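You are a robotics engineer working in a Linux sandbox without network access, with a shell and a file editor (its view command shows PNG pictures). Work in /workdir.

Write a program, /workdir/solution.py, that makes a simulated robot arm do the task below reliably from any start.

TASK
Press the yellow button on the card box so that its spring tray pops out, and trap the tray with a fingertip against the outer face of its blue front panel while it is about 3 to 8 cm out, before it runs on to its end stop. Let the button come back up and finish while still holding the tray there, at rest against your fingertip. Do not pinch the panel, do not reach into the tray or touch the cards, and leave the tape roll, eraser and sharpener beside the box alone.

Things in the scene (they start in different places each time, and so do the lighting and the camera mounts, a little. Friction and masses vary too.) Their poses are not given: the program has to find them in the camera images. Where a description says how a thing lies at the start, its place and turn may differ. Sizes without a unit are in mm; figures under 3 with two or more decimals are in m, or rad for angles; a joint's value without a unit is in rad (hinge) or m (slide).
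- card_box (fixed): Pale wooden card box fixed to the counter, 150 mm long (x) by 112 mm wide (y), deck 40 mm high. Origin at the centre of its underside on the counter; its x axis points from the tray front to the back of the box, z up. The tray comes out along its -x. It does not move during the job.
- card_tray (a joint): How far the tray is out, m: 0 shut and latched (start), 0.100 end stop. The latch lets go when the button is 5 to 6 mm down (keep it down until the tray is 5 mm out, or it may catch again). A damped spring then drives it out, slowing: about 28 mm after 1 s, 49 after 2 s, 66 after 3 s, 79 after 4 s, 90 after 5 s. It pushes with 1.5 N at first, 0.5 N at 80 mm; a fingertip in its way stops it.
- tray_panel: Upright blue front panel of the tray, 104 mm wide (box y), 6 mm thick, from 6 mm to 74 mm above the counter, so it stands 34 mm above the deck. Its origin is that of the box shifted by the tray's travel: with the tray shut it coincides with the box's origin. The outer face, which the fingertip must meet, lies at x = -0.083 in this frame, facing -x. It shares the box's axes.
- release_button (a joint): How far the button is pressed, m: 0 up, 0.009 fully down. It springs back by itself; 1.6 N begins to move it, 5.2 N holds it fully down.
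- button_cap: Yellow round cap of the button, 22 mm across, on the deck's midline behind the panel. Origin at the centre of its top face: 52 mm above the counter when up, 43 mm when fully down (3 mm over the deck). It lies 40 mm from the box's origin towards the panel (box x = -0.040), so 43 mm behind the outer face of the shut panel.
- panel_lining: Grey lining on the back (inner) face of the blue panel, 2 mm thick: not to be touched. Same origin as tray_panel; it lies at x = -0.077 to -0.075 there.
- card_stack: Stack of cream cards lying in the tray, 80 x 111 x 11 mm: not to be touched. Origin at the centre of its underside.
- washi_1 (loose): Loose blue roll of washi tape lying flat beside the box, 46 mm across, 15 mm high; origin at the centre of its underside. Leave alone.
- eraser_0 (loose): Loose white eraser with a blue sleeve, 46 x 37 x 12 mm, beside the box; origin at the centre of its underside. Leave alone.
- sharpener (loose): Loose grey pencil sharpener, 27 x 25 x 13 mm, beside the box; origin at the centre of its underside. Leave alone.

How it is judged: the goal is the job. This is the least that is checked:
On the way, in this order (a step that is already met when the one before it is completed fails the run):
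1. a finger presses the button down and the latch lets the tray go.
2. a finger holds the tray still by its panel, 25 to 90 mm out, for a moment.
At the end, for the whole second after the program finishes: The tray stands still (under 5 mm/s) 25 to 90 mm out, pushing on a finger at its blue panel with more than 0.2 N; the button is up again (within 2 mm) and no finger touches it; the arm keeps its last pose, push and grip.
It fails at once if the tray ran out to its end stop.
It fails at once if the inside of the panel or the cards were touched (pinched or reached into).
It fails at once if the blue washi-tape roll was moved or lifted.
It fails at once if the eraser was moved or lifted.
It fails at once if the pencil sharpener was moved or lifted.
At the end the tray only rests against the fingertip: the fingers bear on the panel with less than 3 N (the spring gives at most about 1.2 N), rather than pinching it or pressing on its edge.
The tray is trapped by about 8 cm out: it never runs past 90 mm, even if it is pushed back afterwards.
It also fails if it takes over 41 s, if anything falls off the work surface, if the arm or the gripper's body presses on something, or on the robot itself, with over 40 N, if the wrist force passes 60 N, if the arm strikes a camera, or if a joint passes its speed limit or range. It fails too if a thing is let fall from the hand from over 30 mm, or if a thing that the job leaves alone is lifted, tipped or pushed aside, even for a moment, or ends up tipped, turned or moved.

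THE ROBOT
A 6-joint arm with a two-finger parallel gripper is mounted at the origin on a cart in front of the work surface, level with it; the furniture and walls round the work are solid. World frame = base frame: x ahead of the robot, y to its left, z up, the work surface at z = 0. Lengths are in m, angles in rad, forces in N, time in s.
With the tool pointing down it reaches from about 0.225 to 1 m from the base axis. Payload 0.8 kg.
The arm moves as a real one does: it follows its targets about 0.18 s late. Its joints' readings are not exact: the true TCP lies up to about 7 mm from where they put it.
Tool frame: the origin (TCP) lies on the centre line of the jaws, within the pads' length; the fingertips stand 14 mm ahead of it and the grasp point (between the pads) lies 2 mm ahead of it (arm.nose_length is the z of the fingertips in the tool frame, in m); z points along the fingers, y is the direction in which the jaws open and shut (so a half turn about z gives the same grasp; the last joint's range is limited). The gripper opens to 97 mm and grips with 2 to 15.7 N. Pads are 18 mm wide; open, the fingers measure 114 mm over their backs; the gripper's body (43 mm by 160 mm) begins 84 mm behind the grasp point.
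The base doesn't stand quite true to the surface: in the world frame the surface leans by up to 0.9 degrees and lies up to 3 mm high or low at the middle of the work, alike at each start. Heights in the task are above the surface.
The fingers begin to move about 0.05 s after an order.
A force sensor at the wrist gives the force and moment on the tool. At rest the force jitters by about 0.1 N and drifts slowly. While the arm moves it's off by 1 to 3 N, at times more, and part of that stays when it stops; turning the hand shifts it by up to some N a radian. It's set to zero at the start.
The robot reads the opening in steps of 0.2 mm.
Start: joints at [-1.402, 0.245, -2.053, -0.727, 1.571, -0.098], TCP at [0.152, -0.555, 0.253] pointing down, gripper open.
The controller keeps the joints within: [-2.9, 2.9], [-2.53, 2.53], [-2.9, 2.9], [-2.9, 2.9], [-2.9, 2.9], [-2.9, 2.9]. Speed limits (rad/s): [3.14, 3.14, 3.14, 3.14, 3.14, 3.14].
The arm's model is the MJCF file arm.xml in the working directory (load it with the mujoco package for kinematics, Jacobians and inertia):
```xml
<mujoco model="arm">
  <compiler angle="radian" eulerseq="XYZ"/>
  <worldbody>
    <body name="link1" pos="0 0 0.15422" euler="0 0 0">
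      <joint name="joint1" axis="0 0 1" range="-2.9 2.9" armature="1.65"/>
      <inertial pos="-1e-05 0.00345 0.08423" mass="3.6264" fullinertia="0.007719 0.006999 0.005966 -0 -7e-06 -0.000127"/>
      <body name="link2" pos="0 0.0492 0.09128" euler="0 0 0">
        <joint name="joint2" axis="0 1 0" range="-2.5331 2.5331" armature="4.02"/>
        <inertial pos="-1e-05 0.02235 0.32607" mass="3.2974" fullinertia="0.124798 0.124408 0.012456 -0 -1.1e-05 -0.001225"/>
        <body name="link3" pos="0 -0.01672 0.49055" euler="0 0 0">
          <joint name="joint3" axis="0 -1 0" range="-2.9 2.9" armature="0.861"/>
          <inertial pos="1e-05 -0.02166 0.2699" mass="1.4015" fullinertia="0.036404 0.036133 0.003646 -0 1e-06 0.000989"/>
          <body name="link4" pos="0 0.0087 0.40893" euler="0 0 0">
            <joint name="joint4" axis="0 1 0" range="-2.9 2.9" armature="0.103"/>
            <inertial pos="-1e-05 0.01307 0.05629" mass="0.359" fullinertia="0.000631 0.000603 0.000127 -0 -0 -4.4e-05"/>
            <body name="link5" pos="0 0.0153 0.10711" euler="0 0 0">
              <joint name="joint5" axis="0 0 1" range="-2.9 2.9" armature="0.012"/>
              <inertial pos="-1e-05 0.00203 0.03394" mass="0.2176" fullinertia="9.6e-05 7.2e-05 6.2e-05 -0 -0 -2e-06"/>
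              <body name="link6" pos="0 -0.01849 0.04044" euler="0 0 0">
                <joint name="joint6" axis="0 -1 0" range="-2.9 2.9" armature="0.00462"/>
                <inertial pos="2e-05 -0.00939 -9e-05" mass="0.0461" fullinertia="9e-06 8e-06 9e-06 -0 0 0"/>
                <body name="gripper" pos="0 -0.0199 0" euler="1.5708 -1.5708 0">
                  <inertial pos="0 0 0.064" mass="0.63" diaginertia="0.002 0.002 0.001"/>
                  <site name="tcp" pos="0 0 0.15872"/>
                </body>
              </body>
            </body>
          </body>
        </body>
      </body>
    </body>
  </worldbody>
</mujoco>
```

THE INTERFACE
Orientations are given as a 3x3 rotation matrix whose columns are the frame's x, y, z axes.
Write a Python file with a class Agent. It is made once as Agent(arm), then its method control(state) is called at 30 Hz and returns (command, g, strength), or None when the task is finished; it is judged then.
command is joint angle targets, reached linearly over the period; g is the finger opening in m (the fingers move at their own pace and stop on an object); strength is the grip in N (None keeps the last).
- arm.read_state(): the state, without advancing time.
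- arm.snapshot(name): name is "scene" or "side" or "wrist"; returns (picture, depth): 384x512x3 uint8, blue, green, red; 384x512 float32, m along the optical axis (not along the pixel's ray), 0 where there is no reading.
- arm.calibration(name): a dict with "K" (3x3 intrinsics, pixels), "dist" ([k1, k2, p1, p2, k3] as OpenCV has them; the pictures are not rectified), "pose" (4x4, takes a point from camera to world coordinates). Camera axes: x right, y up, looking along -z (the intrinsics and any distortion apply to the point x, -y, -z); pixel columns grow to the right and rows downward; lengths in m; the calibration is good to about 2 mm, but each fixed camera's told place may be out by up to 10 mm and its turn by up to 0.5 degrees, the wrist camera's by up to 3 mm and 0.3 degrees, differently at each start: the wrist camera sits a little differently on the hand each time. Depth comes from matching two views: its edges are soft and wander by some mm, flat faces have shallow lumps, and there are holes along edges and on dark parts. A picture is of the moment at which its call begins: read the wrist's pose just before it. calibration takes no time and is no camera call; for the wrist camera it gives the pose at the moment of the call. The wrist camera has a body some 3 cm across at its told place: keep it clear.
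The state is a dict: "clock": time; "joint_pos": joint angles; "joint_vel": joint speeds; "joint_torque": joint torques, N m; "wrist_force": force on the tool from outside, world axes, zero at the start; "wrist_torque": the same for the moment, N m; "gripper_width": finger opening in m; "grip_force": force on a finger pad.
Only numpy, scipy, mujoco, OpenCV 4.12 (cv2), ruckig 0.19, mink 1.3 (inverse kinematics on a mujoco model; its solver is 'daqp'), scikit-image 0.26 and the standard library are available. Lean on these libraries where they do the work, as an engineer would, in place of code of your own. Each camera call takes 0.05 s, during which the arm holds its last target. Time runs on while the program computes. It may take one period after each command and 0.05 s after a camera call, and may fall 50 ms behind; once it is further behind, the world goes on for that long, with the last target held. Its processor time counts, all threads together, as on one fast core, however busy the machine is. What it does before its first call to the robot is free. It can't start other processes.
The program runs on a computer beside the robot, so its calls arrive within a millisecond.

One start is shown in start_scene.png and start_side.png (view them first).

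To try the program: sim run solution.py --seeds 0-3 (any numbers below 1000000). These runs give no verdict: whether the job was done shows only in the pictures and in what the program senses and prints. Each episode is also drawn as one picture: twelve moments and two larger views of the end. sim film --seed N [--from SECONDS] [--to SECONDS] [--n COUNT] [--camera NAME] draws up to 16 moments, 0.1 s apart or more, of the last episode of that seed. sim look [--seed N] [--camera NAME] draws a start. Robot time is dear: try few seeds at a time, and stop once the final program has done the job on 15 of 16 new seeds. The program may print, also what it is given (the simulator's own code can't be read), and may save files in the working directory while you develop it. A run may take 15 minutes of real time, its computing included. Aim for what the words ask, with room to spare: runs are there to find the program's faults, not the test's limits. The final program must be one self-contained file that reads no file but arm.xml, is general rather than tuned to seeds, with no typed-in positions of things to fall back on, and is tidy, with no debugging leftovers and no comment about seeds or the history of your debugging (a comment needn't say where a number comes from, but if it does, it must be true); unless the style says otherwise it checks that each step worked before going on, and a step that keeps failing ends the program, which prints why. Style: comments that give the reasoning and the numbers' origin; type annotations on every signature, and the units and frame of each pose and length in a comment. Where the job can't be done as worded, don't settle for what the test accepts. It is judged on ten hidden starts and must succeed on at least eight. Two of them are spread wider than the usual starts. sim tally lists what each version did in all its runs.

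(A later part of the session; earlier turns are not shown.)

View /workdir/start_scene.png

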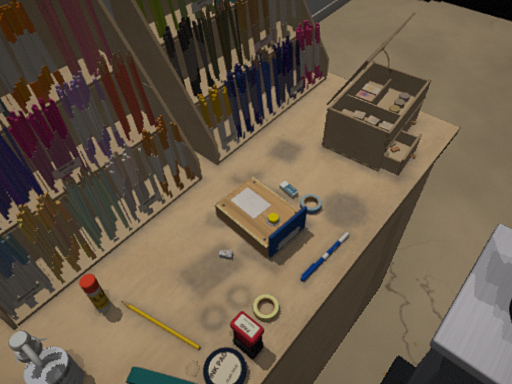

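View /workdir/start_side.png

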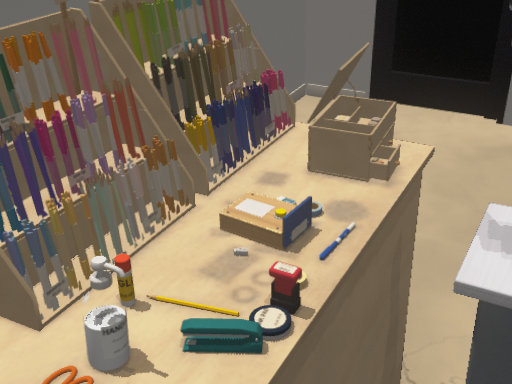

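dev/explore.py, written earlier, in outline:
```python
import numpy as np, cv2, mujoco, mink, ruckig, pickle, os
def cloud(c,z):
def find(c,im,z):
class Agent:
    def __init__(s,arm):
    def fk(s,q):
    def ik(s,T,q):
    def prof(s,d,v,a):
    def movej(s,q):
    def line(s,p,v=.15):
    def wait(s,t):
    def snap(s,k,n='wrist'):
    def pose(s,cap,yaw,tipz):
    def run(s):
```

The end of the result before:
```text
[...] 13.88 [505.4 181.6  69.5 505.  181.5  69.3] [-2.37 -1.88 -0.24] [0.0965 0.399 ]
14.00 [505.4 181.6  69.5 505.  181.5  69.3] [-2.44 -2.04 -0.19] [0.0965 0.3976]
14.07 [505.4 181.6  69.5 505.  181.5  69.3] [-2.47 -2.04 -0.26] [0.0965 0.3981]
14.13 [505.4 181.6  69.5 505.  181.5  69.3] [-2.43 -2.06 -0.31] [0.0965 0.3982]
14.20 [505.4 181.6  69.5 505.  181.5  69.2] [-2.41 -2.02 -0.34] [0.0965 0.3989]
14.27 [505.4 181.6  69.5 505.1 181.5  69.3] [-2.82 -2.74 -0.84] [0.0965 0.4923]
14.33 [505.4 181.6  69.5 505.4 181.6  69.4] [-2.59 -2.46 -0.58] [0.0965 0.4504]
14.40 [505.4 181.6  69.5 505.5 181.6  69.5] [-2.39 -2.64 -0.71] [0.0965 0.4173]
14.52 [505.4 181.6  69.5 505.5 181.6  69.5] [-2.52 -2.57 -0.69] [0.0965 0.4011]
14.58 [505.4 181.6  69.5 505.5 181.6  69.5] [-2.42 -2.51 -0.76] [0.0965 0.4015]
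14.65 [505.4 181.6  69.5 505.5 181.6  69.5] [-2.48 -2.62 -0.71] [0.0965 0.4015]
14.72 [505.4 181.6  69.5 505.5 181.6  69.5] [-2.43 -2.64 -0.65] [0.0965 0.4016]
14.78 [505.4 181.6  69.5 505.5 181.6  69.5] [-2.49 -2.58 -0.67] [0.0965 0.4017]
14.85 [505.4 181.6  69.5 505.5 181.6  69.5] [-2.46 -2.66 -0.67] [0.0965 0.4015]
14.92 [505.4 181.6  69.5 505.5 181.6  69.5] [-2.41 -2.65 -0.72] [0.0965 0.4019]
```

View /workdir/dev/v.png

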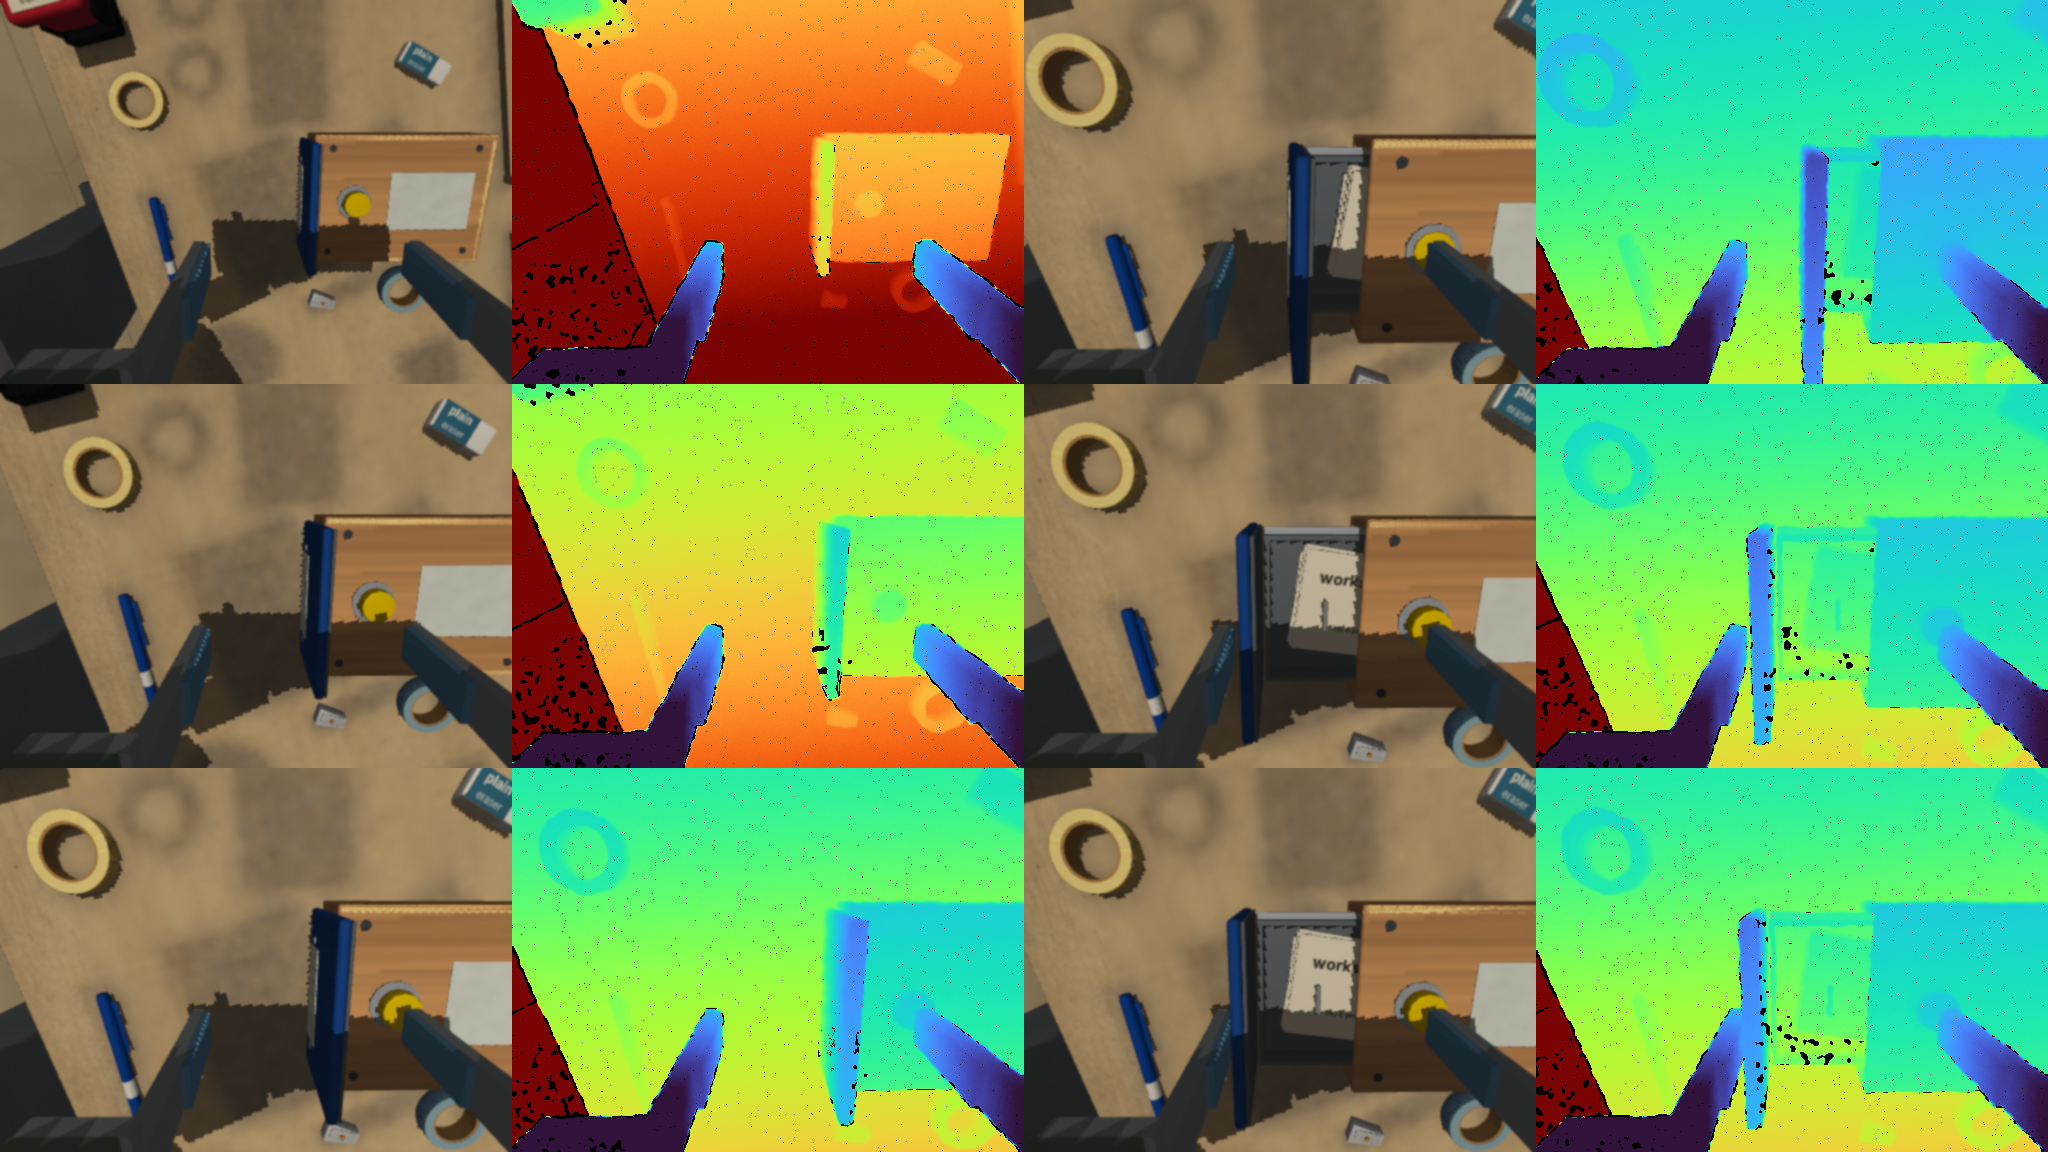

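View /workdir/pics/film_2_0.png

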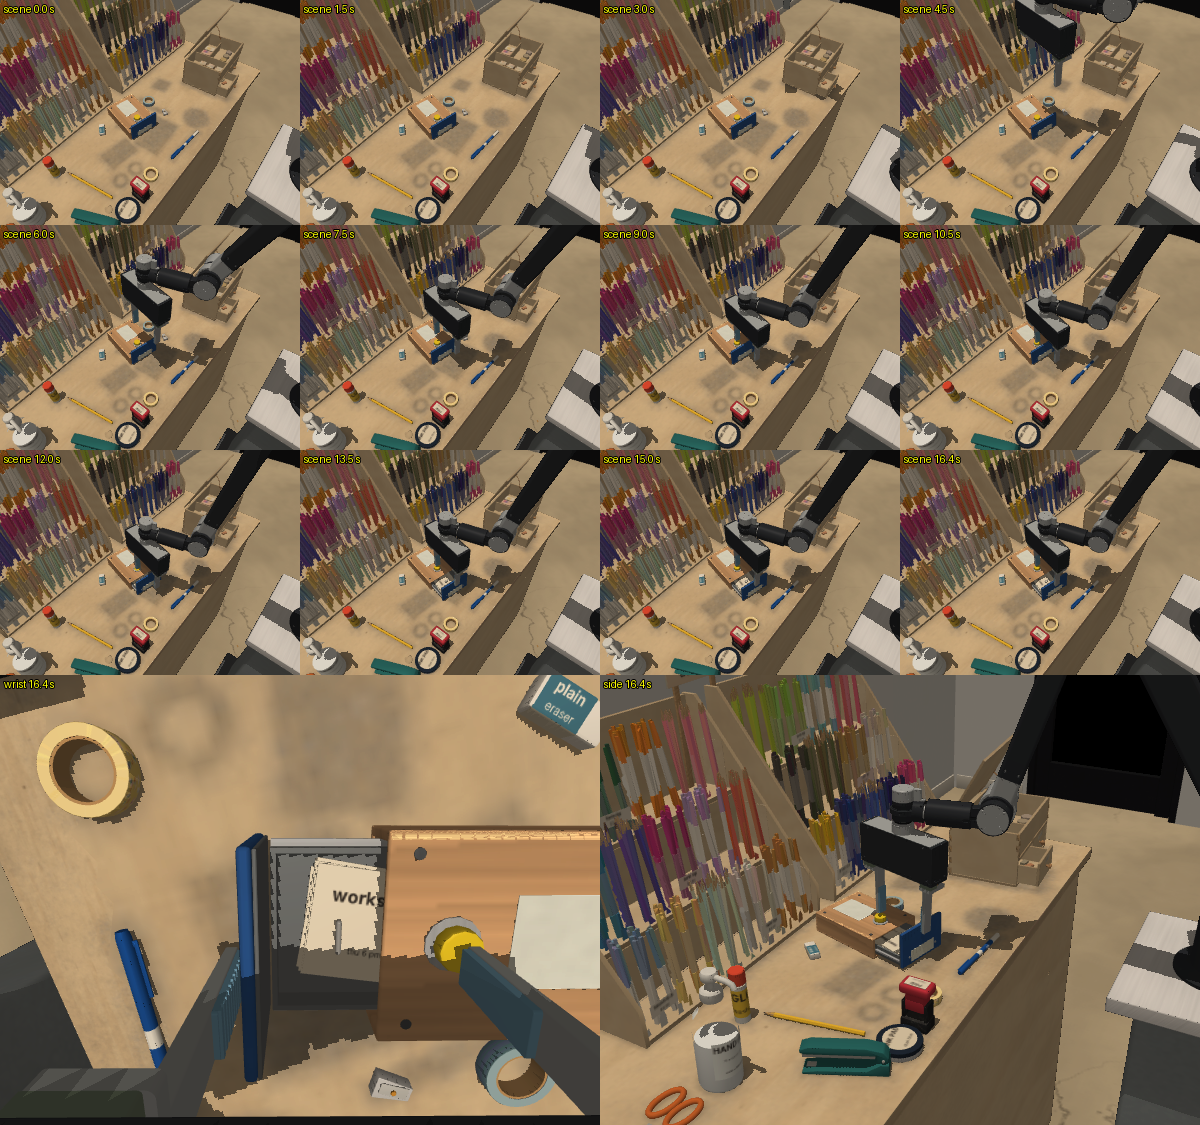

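```bash
cd /workdir; cat > dev/f.py <<'E'
import pickle,numpy as np,cv2,sys
sys.path.insert(0,'dev');from explore import cloud
np.set_printoptions(precision=1,suppress=True,linewidth=200)
D=pickle.load(open('dev/e0.pkl','rb'));L=np.array(D['log'])
print('transit force max',abs(L[L[:,0]<9,7:10]).max(0))
c,im,z,T,_=D['look'];P=cloud(c,z).reshape(-1,3);P=(P[np.isfinite(P[:,0])]-T[:3,3])@T[:3,:3]*1000
for sg in(1,-1):
  for z0 in range(-30,20,4):
    Q=P[(P[:,2]>z0)&(P[:,2]<z0+4)&(P[:,1]*sg>30)&(P[:,1]*sg<70)&(abs(P[:,0])<25)]
    if len(Q)>3:print(sg,z0,len(Q),np.percentile(Q[:,0],[2,98]),np.percentile(Q[:,1],[2,50,98]))
for n in('scene','side'):
    P=cloud(*[D[n][i] for i in(0,2)]).reshape(-1,3);Q=P[(P[:,0]>.3)&(P[:,0]<.68)&(P[:,1]<.7)&(P[:,1]>-.6)];print(n,Q[Q[:,2].argmax()]*1000)
cap,yaw=D['cap'];R=np.array([[np.cos(yaw),-np.sin(yaw),0],[np.sin(yaw),np.cos(yaw),0],[0,0,1]])
for k in('look','hover','near','pressed','hold0','hold1','hold2','hold3'):
    c,im,z,T,_=D[k];P=(cloud(c,z)-cap)@R*1000;h=cv2.cvtColor(im,cv2.COLOR_BGR2HSV)
    m=(P[...,2]>16)&(P[...,2]<30)&(P[...,1]>18)&(P[...,1]<45)&(P[...,0]<-20)&(P[...,0]>-160)
    y=(cv2.inRange(h,(21,165,40),(38,255,255))>0)&(np.hypot(P[...,0],P[...,1])<16)
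    dk=(P[...,0]>15)&(P[...,0]<50)&(P[...,1]>15)&(P[...,1]<45)
    print(k,m.sum(),np.percentile(P[m][:,0],[10,50,90]),np.median(P[m][:,2]).round(1),'cap',y.sum(),np.median(P[y],0),'circ',np.array(cv2.minEnclosingCircle(P[y&(P[...,2]>-2)][:,:2].astype('f4'))[0]) if k!='pressed' else '','deck',np.median(P[dk][:,2]).round(1),np.median(h[dk],0),np.percentile(h[y],[5,50],axis=0).ravel())
E
python3 dev/f.py; for s in $(seq 10 33); do sim look --seed $s --camera scene >/dev/null; done; python3 -c "
import cv2,numpy as np
I=[cv2.imread(f'pics/look_{i}.png')[100:290,150:410] for i in range(8,32)]
cv2.imwrite('dev/v.png',np.vstack([np.hstack(I[k:k+6]) for k in range(0,24,6)]))"
```

View /workdir/dev/v.png

```text
transit force max [5.3 4.5 3.3]
1 -30 371 [-15.1   7.2] [48.6 49.7 59.8]
1 -26 370 [-11.9   7.2] [48.6 49.6 59.2]
1 -22 308 [-12.3   6.9] [48.6 49.6 59.4]
1 -18 307 [-10.8   7. ] [48.6 49.5 60.1]
1 -14 270 [-10.7   7.1] [48.6 49.5 59.2]
1 -10 269 [-15.8   6.8] [48.7 49.5 61.6]
1 -6 217 [-13.5   6.6] [48.6 49.5 62.2]
1 -2 207 [-13.8   6.5] [48.7 49.5 60.7]
1 2 195 [-12.2   6.6] [48.6 49.4 58.3]
1 6 178 [-11.9   6.8] [48.5 49.6 58.2]
1 10 61 [-12.2   6.7] [49.1 50.7 60.9]
1 14 20 [-16.6   5.5] [51.  53.7 66.2]
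1 18 16 [-20.9   2.9] [52.4 56.3 64.5]
-1 -30 235 [-17.1   6.8] [-56.3 -48.4 -46.7]
-1 -26 186 [-11.1   6.7] [-56.7 -48.4 -46.7]
-1 -22 178 [-11.8   7. ] [-57.2 -49.2 -46.7]
-1 -18 160 [-13.   7.] [-56.2 -49.2 -46.7]
-1 -14 153 [-17.4   7.2] [-57.  -49.1 -46.8]
-1 -10 138 [-14.5   7.2] [-56.5 -48.7 -46.9]
-1 -6 111 [-8.9  7.1] [-56.4 -48.  -47. ]
-1 -2 118 [-15.7   6.7] [-57.9 -48.5 -47.3]
-1 2 102 [-17.1   6.8] [-58.9 -48.7 -47.1]
-1 6 65 [-13.2   6.7] [-55.2 -50.2 -47.5]
-1 10 29 [-17.9   6. ] [-61.9 -50.  -47.7]
-1 14 16 [-19.5   4.9] [-58.6 -49.7 -48.8]
-1 18 4 [-19.9   1.4] [-59.3 -49.9 -49.3]
scene [ 494.3 -148.   248. ]
side [ 496.9 -126.4  246.6]
look 412 [-41.5 -38.8 -35.2] 22.3 cap 555 [0.1 0.2 0. ] circ [ 0.2 -0.4] deck -12.5 [ 15. 146. 152.] [ 23.  198.4  95.7  25.  255.  180. ]
hover 774 [-41.4 -38.7 -34.9] 22.8 cap 926 [-0.1  1.   0.8] circ [ 0.8 -0.2] deck -11.7 [ 15. 146. 156.] [ 24.  205.2  74.   25.  255.  184. ]
near 1256 [-41.4 -38.8 -34.6] 23.2 cap 1039 [-2.2  3.7  1.2] circ [1.1 0. ] deck -11.3 [ 15. 145. 162.] [ 24.  199.9  72.   25.  255.  138. ]
pressed 1346 [-70.6 -67.6 -64.4] 24.4 cap 550 [-3.7  4.7 -7.5] circ  deck -11.0 [ 15. 146. 157.] [ 24. 185.  73.  25. 255. 182.]
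hold0 1112 [-95.5 -92.2 -89.2] 24.5 cap 978 [-3.1  4.3  1.2] circ [1.6 0.9] deck -11.2 [ 15. 146. 157.] [ 24.  197.8  69.   25.  255.  138. ]
hold1 1147 [-98.5 -95.2 -92.1] 24.6 cap 1000 [-2.6  4.4  1.1] circ [1.2 0.2] deck -11.3 [ 15. 146. 157.] [ 24.  197.9  69.   25.  255.  132. ]
hold2 1126 [-98.  -94.7 -91.8] 24.6 cap 1011 [-2.5  4.2  1.2] circ [1.  0.5] deck -11.2 [ 15. 146. 157.] [ 24.  198.5  70.   25.  255.  134. ]
hold3 1118 [-98.  -94.8 -91.8] 24.6 cap 1010 [-2.5  4.2  1.1] circ [1.1 0.7] deck -11.2 [ 15. 146. 157.] [ 24. 198.  69.  25. 255. 133.]
```

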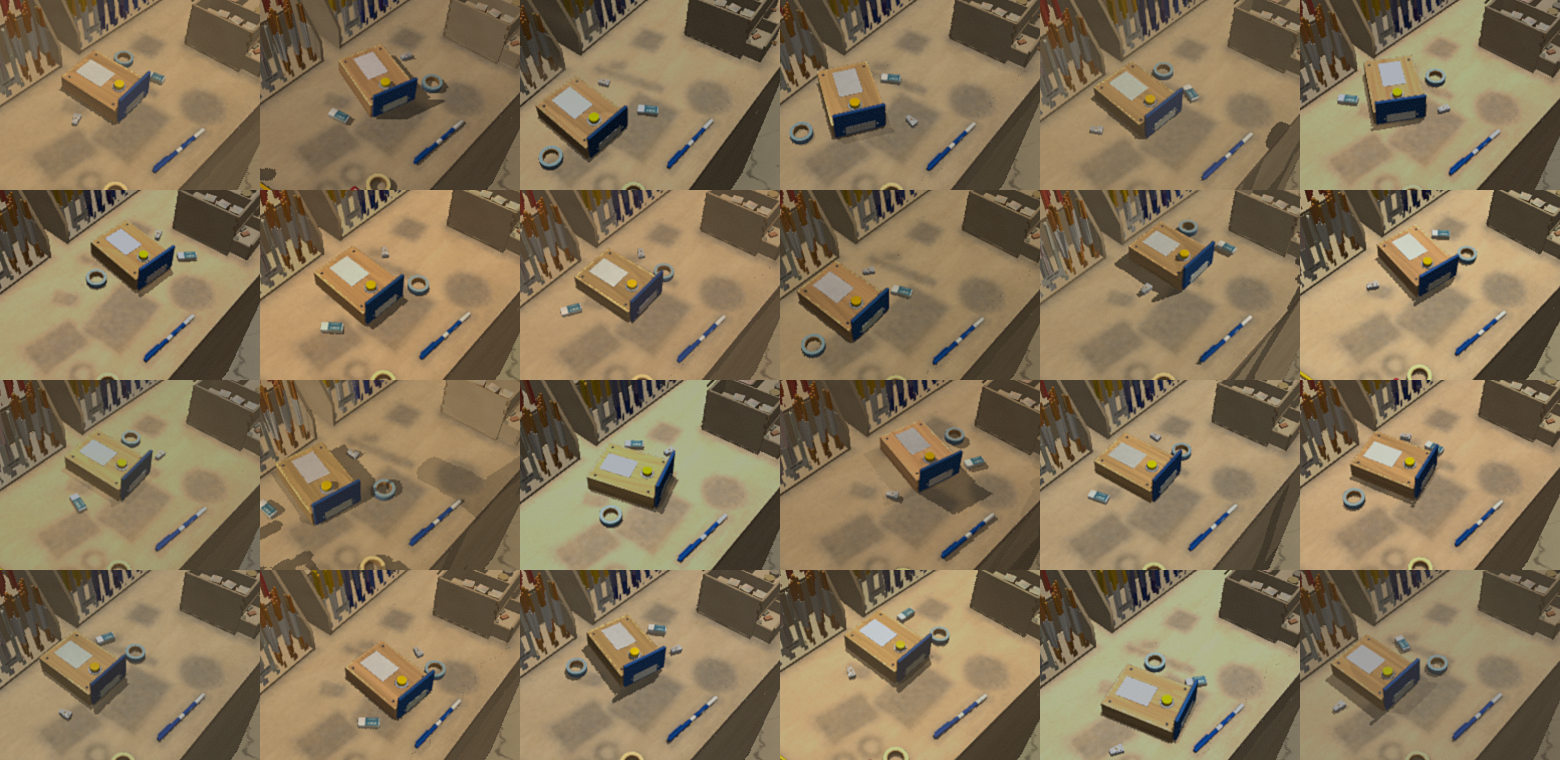

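```bash
cd /workdir; cat > solution.py <<'E'
"""Release the card box's spring tray and trap it against a fingertip.

The hand points down with its jaws wide open along the box's axis, astride the blue panel.
The rear finger presses the button while the front finger already stands in the tray's path,
so the catch does not depend on timing:

    travel = 96.5 opening + 4.5 half a finger - 43 from button to panel face = 58 mm.

The panel stands 22 mm above the raised button. With both fingertips 8 mm above the button,
the button is free and the front fingertip still covers the top 14 mm of the panel's face.

Units are m, rad, N and s. Two frames are used besides the robot's tool frame:
  world: the robot's base frame, z up;
  cap:   origin at the centre of the raised button's top face, axes those of the box
         (x from the panel to the back of the box, z up; the tray comes out along -x).
"""

from collections.abc import Generator, Iterator
from dataclasses import dataclass
from typing import Any

import cv2
import mink
import mujoco
import numpy as np
import ruckig

Array = np.ndarray
Steps = Iterator[None]  # a piece of the job; it yields once per control period

PERIOD = 1 / 30  # s

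# The box, from the task's description (m, cap frame).
CAP_DIAMETER = 0.022
DECK_Z = -0.012  # deck 40 mm, cap 52 mm above the counter
PANEL_TOP_Z = 0.022  # panel 74 mm above the counter
PANEL_X = -0.039  # middle of the shut panel's top edge, lining included
PANEL_WIDTH = 0.104

# The hand.
OPENING = 0.097  # m, fully open throughout, so the panel cannot be pinched
GRIP = 15.0  # N, near the maximum, so that friction on the cap cannot push the jaws shut
FINGER_Y = (0.097 + 0.114) / 4  # m, tool frame: midway between a finger's pad and its back

# Heights of the fingertips above the cap (m).
TRANSIT_HEIGHT = 0.30  # 0.35 m up; the open chest on the way measures 0.25 m in the depth images
LOOK_HEIGHTS = (0.100, 0.045)  # the first allows for the fixed cameras' 20 mm errors
HOLD_HEIGHT = 0.008

# Pressing. The arm is stiff (about 10 N/mm), so the stroke stops short of the button's bottom.
PRESS_SPEED = 0.008  # m/s: the arm's 0.18 s lag is then 1.4 mm
PRESS_STROKE = 0.008  # m from first touch: the latch lets go by 6 mm, the bottom is at 9 mm
PRESS_REACH = 0.014  # m below the cap as seen: the stroke plus 6 mm for the camera's error
TOUCH_PAD_FORCE = 0.3  # N; the pad reading is half the load on one finger, so 1.6 N reads 0.8
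TOUCH_WRIST_FORCE = 3.0  # N; second sign of a touch, above the wrist sensor's error in motion
BOTTOM_FORCE = 8.0  # N at the wrist, well over the 5.2 N that holds the button fully down
KNOCK_FORCE = 15.0  # N at the wrist; free moves read up to about 8 N

# Judging the tray.
RELEASED_TRAVEL = 0.010  # m, twice the travel up to which the latch may catch again
SHUT_TRAVEL = 0.004  # m; less than this is measuring error
TRAPPED_TRAVEL = (0.030, 0.080)  # m, as the task asks
TRAPPED_PAD_FORCE = (0.15, 0.75)  # N on the pad reading: 0.3 to 1.5 N on the front finger
ATTEMPTS = 3

# Colours (OpenCV HSV). The deck can be nearly as yellow as the cap, so several saturation
# floors are tried and shape decides; haze leaves the panel's face rather pale.
YELLOW_HUE = (20, 40)
YELLOW_FLOORS = (140, 170, 200, 230)
BLUE = ((100, 60, 15), (130, 255, 255))


class Failure(Exception):
    """A step did not work; the message says why."""


@dataclass
class View:
    """One camera picture, pixel by pixel."""

    hsv: Array
    points: Array  # m, world frame; NaN where there is no depth
    pixel_size: Array  # m across one pixel, at that pixel's depth

    def yellow(self, floor: int) -> Array:
        """Mask of the yellow pixels at least as saturated as `floor`."""
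        return cv2.inRange(self.hsv, (YELLOW_HUE[0], floor, 40), (YELLOW_HUE[1], 255, 255))


@dataclass
class Box:
    """The cap frame, as located in the world."""

    cap: Array  # m, world frame
    yaw: float  # rad, of the box's x axis about world z

    @property
    def axes(self) -> Array:
        """Rotation from the cap frame to the world."""
        cos, sin = np.cos(self.yaw), np.sin(self.yaw)
        return np.array([[cos, -sin, 0.0], [sin, cos, 0.0], [0.0, 0.0, 1.0]])

    def local(self, points: Array) -> Array:
        """World points (m) in the cap frame (m), as rows."""
        return (points.reshape(-1, 3) - self.cap) @ self.axes


def within(points: Array, low: tuple[float, ...], high: tuple[float, ...]) -> Array:
    """The rows of `points` between two corners (m, all in one frame); NaN rows drop out."""
    return points[np.all((points > low) & (points < high), axis=1)]


def find_box(view: View) -> Box | None:
    """The box with its tray shut: a cap-sized yellow spot with the panel and deck round it."""
    has_depth = view.pixel_size > 0
    blue = view.points[(cv2.inRange(view.hsv, *BLUE) > 0) & has_depth]
    for floor in YELLOW_FLOORS:
        count, labels, stats, _ = cv2.connectedComponentsWithStats(view.yellow(floor))
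        for label in range(1, count):
            area = stats[label, cv2.CC_STAT_AREA]
            if area < 25:  # the cap covers some 70 pixels in the farthest view
                continue
            spot = (labels == label) & has_depth
            if spot.sum() < area / 3:
                continue
            diameter = 2 * np.sqrt(area / np.pi) * np.median(view.pixel_size[spot])
            if not 0.7 < diameter / CAP_DIAMETER < 1.3:
                continue
            box = fit_box(cap_centre(view.points[spot]), blue, view.points)
            if box is not None:
                return box
    return None


def cap_centre(points: Array) -> Array:
    """Centre of the cap's top face from points on the cap (both m, world frame)."""
    height = np.median(points[:, 2])
    # Points over 2 mm lower lie on the cap's side and would pull the centre to the camera.
    top = points[points[:, 2] > height - 0.002]
    return np.append(top[:, :2].mean(axis=0), height)


def fit_box(cap: Array, blue: Array, points: Array) -> Box | None:
    """The box round a supposed cap, or None if its panel and deck are not there.

    All points are in m, world frame. The tests on shape reject the rack's yellow and blue pens.
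    """
    # Only the panel's upper half: the blue tape roll and eraser lie lower, the blue pads higher.
    panel = within(blue - cap, (-0.085, -0.085, DECK_Z), (0.085, 0.085, PANEL_TOP_Z + 0.010))
    if len(panel) < 30:
        return None
    line = cv2.fitLine(panel[:, :2].astype(np.float32) * 1000, cv2.DIST_HUBER, 0, 0.01, 0.01)
    along, through = line[:2, 0], line[2:, 0]
    normal = np.array([along[1], -along[0]])
    if normal @ through > 0:  # the box's x axis points from the panel towards the cap
        normal = -normal
    box = Box(cap, float(np.arctan2(normal[1], normal[0])))

    panel = panel @ box.axes
    left, right = np.percentile(panel[:, 1], [2, 98])
    if abs(np.median(panel[:, 0]) - PANEL_X) > 0.015 or not 0.7 < (right - left) / PANEL_WIDTH < 1.3:
        return None
    deck = within(box.local(points), (0.020, -0.040, -0.060), (0.090, 0.040, 0.030))
    if len(deck) < 30 or np.mean(np.abs(deck[:, 2] - DECK_Z) < 0.008) < 0.7:
        return None
    return box


def tray_travel(view: View, box: Box) -> float:
    """How far the tray is out (m) in a wrist view, NaN if its panel cannot be seen."""
    # In a strip on the camera's side of the fingers, only the panel's top edge is this high.
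    edge = within(
        box.local(view.points), (-0.150, 0.018, PANEL_TOP_Z - 0.008), (-0.020, 0.045, PANEL_TOP_Z + 0.010)
    )
    return float(PANEL_X - np.median(edge[:, 0])) if len(edge) >= 30 else np.nan


def cap_height(view: View, box: Box) -> float:
    """Height of the cap above the deck beside it (m) in a wrist view, NaN if it is hidden."""
    yellow = box.local(view.points[view.yellow(YELLOW_FLOORS[0]) > 0])
    # The quarter facing the camera, which the finger above the cap does not hide.
    cap = within(yellow, (-0.008, 0.0, DECK_Z), (0.0, 0.008, 0.005))
    deck = within(box.local(view.points), (-0.015, 0.020, DECK_Z - 0.008), (0.015, 0.040, DECK_Z + 0.008))
    if min(len(cap), len(deck)) < 10:
        return np.nan
    return float(np.median(cap[:, 2]) - np.median(deck[:, 2]))


def profile(change: Array, speed: float, acceleration: float) -> list[Array]:
    """Offsets, one per period, along a straight jerk-limited move from rest to rest.

    The limits hold for each coordinate, in the units of `change` per s and per s^2.
    """
    size = len(change)
    move = ruckig.InputParameter(size)
    move.target_position = change.tolist()
    move.max_velocity = [speed] * size
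    move.max_acceleration = [acceleration] * size
    move.max_jerk = [acceleration / 0.15] * size  # full acceleration builds up in 0.15 s
    move.synchronization = ruckig.Synchronization.Phase
    path = ruckig.Trajectory(size)
    ruckig.Ruckig(size).calculate(move, path)
    times = np.append(np.arange(PERIOD, path.duration, PERIOD), path.duration)
    return [np.array(path.at_time(time)[0]) for time in times]


class Kinematics:
    """Between joint angles (rad) and the TCP's pose (4x4, m, world frame)."""

    def __init__(self) -> None:
        model = mujoco.MjModel.from_xml_path("arm.xml")
        self.configuration = mink.Configuration(model)
        self.task = mink.FrameTask("tcp", "site", position_cost=1.0, orientation_cost=1.0)
        self.limits = [mink.ConfigurationLimit(model, min_distance_from_limits=0.05)]

    def forward(self, joints: Array) -> Array:
        self.configuration.update(joints)
        return self.configuration.get_transform_frame_to_world("tcp", "site").as_matrix()

    def inverse(self, pose: Array, guess: Array) -> Array:
        self.configuration.update(guess)
        self.task.set_target(mink.SE3.from_matrix(pose))
        for _ in range(100):
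            if np.linalg.norm(self.task.compute_error(self.configuration)) < 1e-5:
                return self.configuration.q.copy()
            step = mink.solve_ik(self.configuration, [self.task], 1.0, "daqp", 1e-3, limits=self.limits)
            self.configuration.integrate_inplace(step, 1.0)
        raise Failure(f"the arm cannot take the pose needed at {pose[:3, 3].round(3)} m")


class Agent:
    """Runs the job as a generator, one step per control period."""

    def __init__(self, arm: Any) -> None:
        self.arm = arm
        self.kinematics = Kinematics()
        self.state: dict[str, Any] = arm.read_state()
        self.target: Array = self.state["joint_pos"].copy()  # rad, the joint command
        self.steps = self.job()

    def control(self, state: dict[str, Any]) -> tuple[Array, float, float] | None:
        self.state = state
        try:
            next(self.steps)
        except StopIteration:
            return None
        except Failure as failure:
            print(f"Failed: {failure}")
            return None
        return self.target, OPENING, GRIP

    # The job

    def job(self) -> Steps:
        box = yield from self.locate(("scene", "side"))
        yield from self.travel_to(box)
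        for _ in range(ATTEMPTS):
            # The wrist camera moves with the hand, so looking from just above the button
            # cancels the error of the joint readings.
            for height in LOOK_HEIGHTS:
                yield from self.move_straight(self.hand_pose(box, height), 0.25)
                yield from self.settle()
                box = yield from self.locate(("wrist",))
            yield from self.move_straight(self.hand_pose(box, HOLD_HEIGHT), 0.05)
            yield from self.settle()

            touch = yield from self.press(box)
            yield from self.await_release(box)
            # Lift before the tray arrives, so that it comes to rest on the fingertip itself.
            yield from self.move_straight(self.hand_pose(box, touch + HOLD_HEIGHT), 0.04, guarded=False)
            yield from self.settle()

            # The front finger may leave the tray's path only if the tray is seen to be shut.
            if not tray_travel(self.look("wrist"), box) < SHUT_TRAVEL:
                yield from self.confirm_trap(box)
                return
            print("The press did not release the tray.")
        raise Failure(f"the tray stayed shut after {ATTEMPTS} presses")

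    def locate(self, cameras: tuple[str, ...]) -> Generator[None, None, Box]:
        """Find the box with the first of `cameras` that shows it."""
        for camera in cameras * ATTEMPTS:
            box = find_box(self.look(camera))
            if box is not None:
                return box
            yield
        raise Failure(f"no yellow button beside a blue panel in the {' or '.join(cameras)} view")

    def travel_to(self, box: Box) -> Steps:
        """Rise, then swing over the things on the counter to high above the box."""
        above = self.hand_pose(box, TRANSIT_HEIGHT)
        raised = self.kinematics.forward(self.target)
        raised[2, 3] = above[2, 3]
        yield from self.move_straight(raised, 0.25)
        # Guessing the base's turn keeps the elbow and wrist on their present branch.
        guess = np.append(np.arctan2(above[1, 3], above[0, 3]), self.target[1:])
        start = self.target
        for offset in profile(self.kinematics.inverse(above, guess) - start, 1.0, 2.0):
            self.target = start + offset
            yield
            self.check_free()

    def press(self, box: Box) -> Generator[None, None, float]:
        """Push the button down; return the fingertips' height at first touch (m, cap frame)."""
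        resting_force = self.state["wrist_force"][2]
        level = self.hand_pose(box, 0.0)[2, 3]  # m, world z of the TCP with the tips at the cap
        height, floor, touch = HOLD_HEIGHT, -PRESS_REACH, None
        while height > floor:
            height = max(floor, height - PRESS_SPEED * PERIOD)
            self.target = self.kinematics.inverse(self.hand_pose(box, height), self.target)
            yield
            force = self.state["wrist_force"][2] - resting_force
            if touch is None and (self.state["grip_force"] > TOUCH_PAD_FORCE or force > TOUCH_WRIST_FORCE):
                touch = self.kinematics.forward(self.state["joint_pos"])[2, 3] - level
                floor = max(floor, touch - PRESS_STROKE)
            if force > BOTTOM_FORCE:
                break
        # With no touch felt, the camera's height for the cap is the best there is.
        return 0.0 if touch is None else float(touch)

    def await_release(self, box: Box) -> Steps:
        """Keep the button down until the tray is seen clear of the latch, 1.5 s at most."""
        deadline = self.state["clock"] + 1.5
        while self.state["clock"] < deadline:
            yield from self.wait(0.1)
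            if tray_travel(self.look("wrist"), box) > RELEASED_TRAVEL:
                return

    def confirm_trap(self, box: Box) -> Steps:
        """Stand still until touch and sight agree that the tray rests on the fingertip."""
        deadline = self.state["clock"] + 6.0  # over twice the tray's time to reach the finger
        previous = np.nan
        while True:
            yield from self.wait(0.5)
            view = self.look("wrist")
            travel, cap, pad = tray_travel(view, box), cap_height(view, box), self.state["grip_force"]
            checks = {
                "the tray is not 3 to 8 cm out": TRAPPED_TRAVEL[0] < travel < TRAPPED_TRAVEL[1],
                "the tray is not still": abs(travel - previous) < 0.001,  # under 2 mm/s
                "the finger does not bear the spring alone": TRAPPED_PAD_FORCE[0] < pad < TRAPPED_PAD_FORCE[1],
                "the button is not seen to be up": cap > -DECK_Z - 0.002,
            }
            faults = [fault for fault, passed in checks.items() if not passed]
            readings = f"tray {travel * 1000:.0f} mm out, pad {pad:.2f} N, cap {cap * 1000:.1f} mm above the deck"
            if not faults:
                print(f"Done: {readings}")
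                return
            if self.state["clock"] > deadline:
                raise Failure(f"{'; '.join(faults)} ({readings})")
            previous = travel

    # Moving and sensing

    def hand_pose(self, box: Box, height: float) -> Array:
        """TCP pose (4x4, m, world frame) with the rear fingertip `height` (m) above the cap.

        The rear finger is the one at tool +y. It is the farther from the wrist camera,
        so it hides less of the cap, and the camera is then on the box's +y side.
        """
        back, left, up = box.axes.T
        pose = np.eye(4)
        pose[:3, :3] = np.column_stack([left, back, -up])
        pose[:3, 3] = box.cap - FINGER_Y * back + (height + self.arm.nose_length) * up
        return pose

    def move_straight(self, pose: Array, speed: float, guarded: bool = True) -> Steps:
        """Take the TCP straight to `pose` (4x4, m, world frame) at about `speed` (m/s)."""
        start = self.kinematics.forward(self.target)
        turn = mink.SO3.from_matrix(start[:3, :3].T @ pose[:3, :3]).log()
        lever = 0.1  # m: a turn is timed as the arc of a point this far from the TCP
        for offset in profile(np.append(pose[:3, 3] - start[:3, 3], turn * lever), speed, 0.5):
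            waypoint = start.copy()
            waypoint[:3, 3] += offset[:3]
            waypoint[:3, :3] = start[:3, :3] @ mink.SO3.exp(offset[3:] / lever).as_matrix()
            self.target = self.kinematics.inverse(waypoint, self.target)
            yield
            if guarded:
                self.check_free()

    def check_free(self) -> None:
        """Stop if the hand meets something on a move that should touch nothing."""
        if np.linalg.norm(self.state["wrist_force"]) > KNOCK_FORCE:
            raise Failure("the hand ran into something")

    def settle(self) -> Steps:
        """Wait until the lagging arm has stopped at its target."""
        goal = self.kinematics.forward(self.target)[:3, 3]  # m, world frame
        for _ in range(round(2.0 / PERIOD)):
            yield
            error = np.linalg.norm(self.kinematics.forward(self.state["joint_pos"])[:3, 3] - goal)
            if error < 0.001 and np.abs(self.state["joint_vel"]).max() < 0.005:
                return
        # Joint friction can hold the arm a little short, and 3 mm is harmless on a 22 mm cap.
        if error > 0.003:
            raise Failure(f"the arm stopped {error * 1000:.0f} mm from its target")

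    def wait(self, duration: float) -> Steps:
        """Hold the target for `duration` (s)."""
        for _ in range(round(duration / PERIOD)):
            yield

    def look(self, camera: str) -> View:
        """Take a picture and place its pixels in the world."""
        calibration = self.arm.calibration(camera)
        picture, depth = self.arm.snapshot(camera)
        rows, columns = np.indices(depth.shape, dtype=np.float32)
        pixels = np.dstack([columns, rows]).reshape(-1, 1, 2)
        rays = cv2.undistortPoints(pixels, calibration["K"], calibration["dist"]).reshape(*depth.shape, 2)
        # OpenCV's camera has y down and looks along +z; the robot's has y up and looks along -z.
        points = np.dstack([rays[..., 0] * depth, -rays[..., 1] * depth, -depth])
        points = points @ calibration["pose"][:3, :3].T + calibration["pose"][:3, 3]
        points[depth <= 0] = np.nan
        return View(cv2.cvtColor(picture, cv2.COLOR_BGR2HSV), points, depth / calibration["K"][0, 0])
E
cat > dev/off.py <<'E'
import pickle,numpy as np,cv2,sys,time
sys.path.insert(0,'.');import solution as S
class Fake:
    def __init__(s,d):s.d=d
    def calibration(s,n):return s.d[0]
    def snapshot(s,n):return s.d[1],s.d[2]
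def view(d):
    a=S.Agent.__new__(S.Agent);a.arm=Fake(d);return a.look('x')
if __name__=='__main__':
    D=pickle.load(open('dev/e0.pkl','rb'))
    for k in('scene','side','look','hover'):
        t=time.time();v=view(D[k]);t1=time.time();b=S.find_box(v);print(k,b,t1-t,time.time()-t1)
    for k in('near','pressed','hold0','hold3'):
        v=view(D[k]);t=time.time();print(k,S.tray_travel(v,b),S.cap_height(v,b),time.time()-t)
    out=[]
    for i in list(range(1,7))+list(range(8,32)):
        im=cv2.imread(f'pics/look_{i}.png');h=cv2.cvtColor(im,cv2.COLOR_BGR2HSV);v=S.View(h,None,None);o=im.copy()
        o[cv2.inRange(h,*S.BLUE)>0]=(0,255,0)
        for f,c in zip(S.YELLOW_FLOORS,[(0,0,255),(255,0,255),(255,255,0),(255,255,255)]):o[v.yellow(f)>0]=c
        out.append(o[100:290,150:410])
    cv2.imwrite('dev/v.png',np.vstack([np.hstack(out[k:k+6]) for k in range(0,30,6)]))
E
python3 dev/off.py
```

View /workdir/dev/v.png

```text
scene Box(cap=array([0.55568604, 0.17435716, 0.04895538]), yaw=-0.24642691016197205) 0.036457061767578125 0.017641305923461914
side Box(cap=array([0.56241212, 0.18021581, 0.02911509]), yaw=-0.20360416173934937) 0.021495580673217773 0.017833948135375977
look Box(cap=array([0.55666339, 0.16954664, 0.04695731]), yaw=-0.23207052052021027) 0.021396875381469727 0.012129545211791992
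hover Box(cap=array([0.55687521, 0.16998226, 0.04769145]), yaw=-0.23365198075771332) 0.017736196517944336 0.014531612396240234
near 0.00014928086661682854 0.011974942269593045 0.01593613624572754
pressed 0.028900936795421474 0.003072671126519544 0.01424860954284668
hold0 0.05353252105162725 0.012137504619328249 0.017748117446899414
hold3 0.05607131849691389 0.012014413407412744 0.015870332717895508
```

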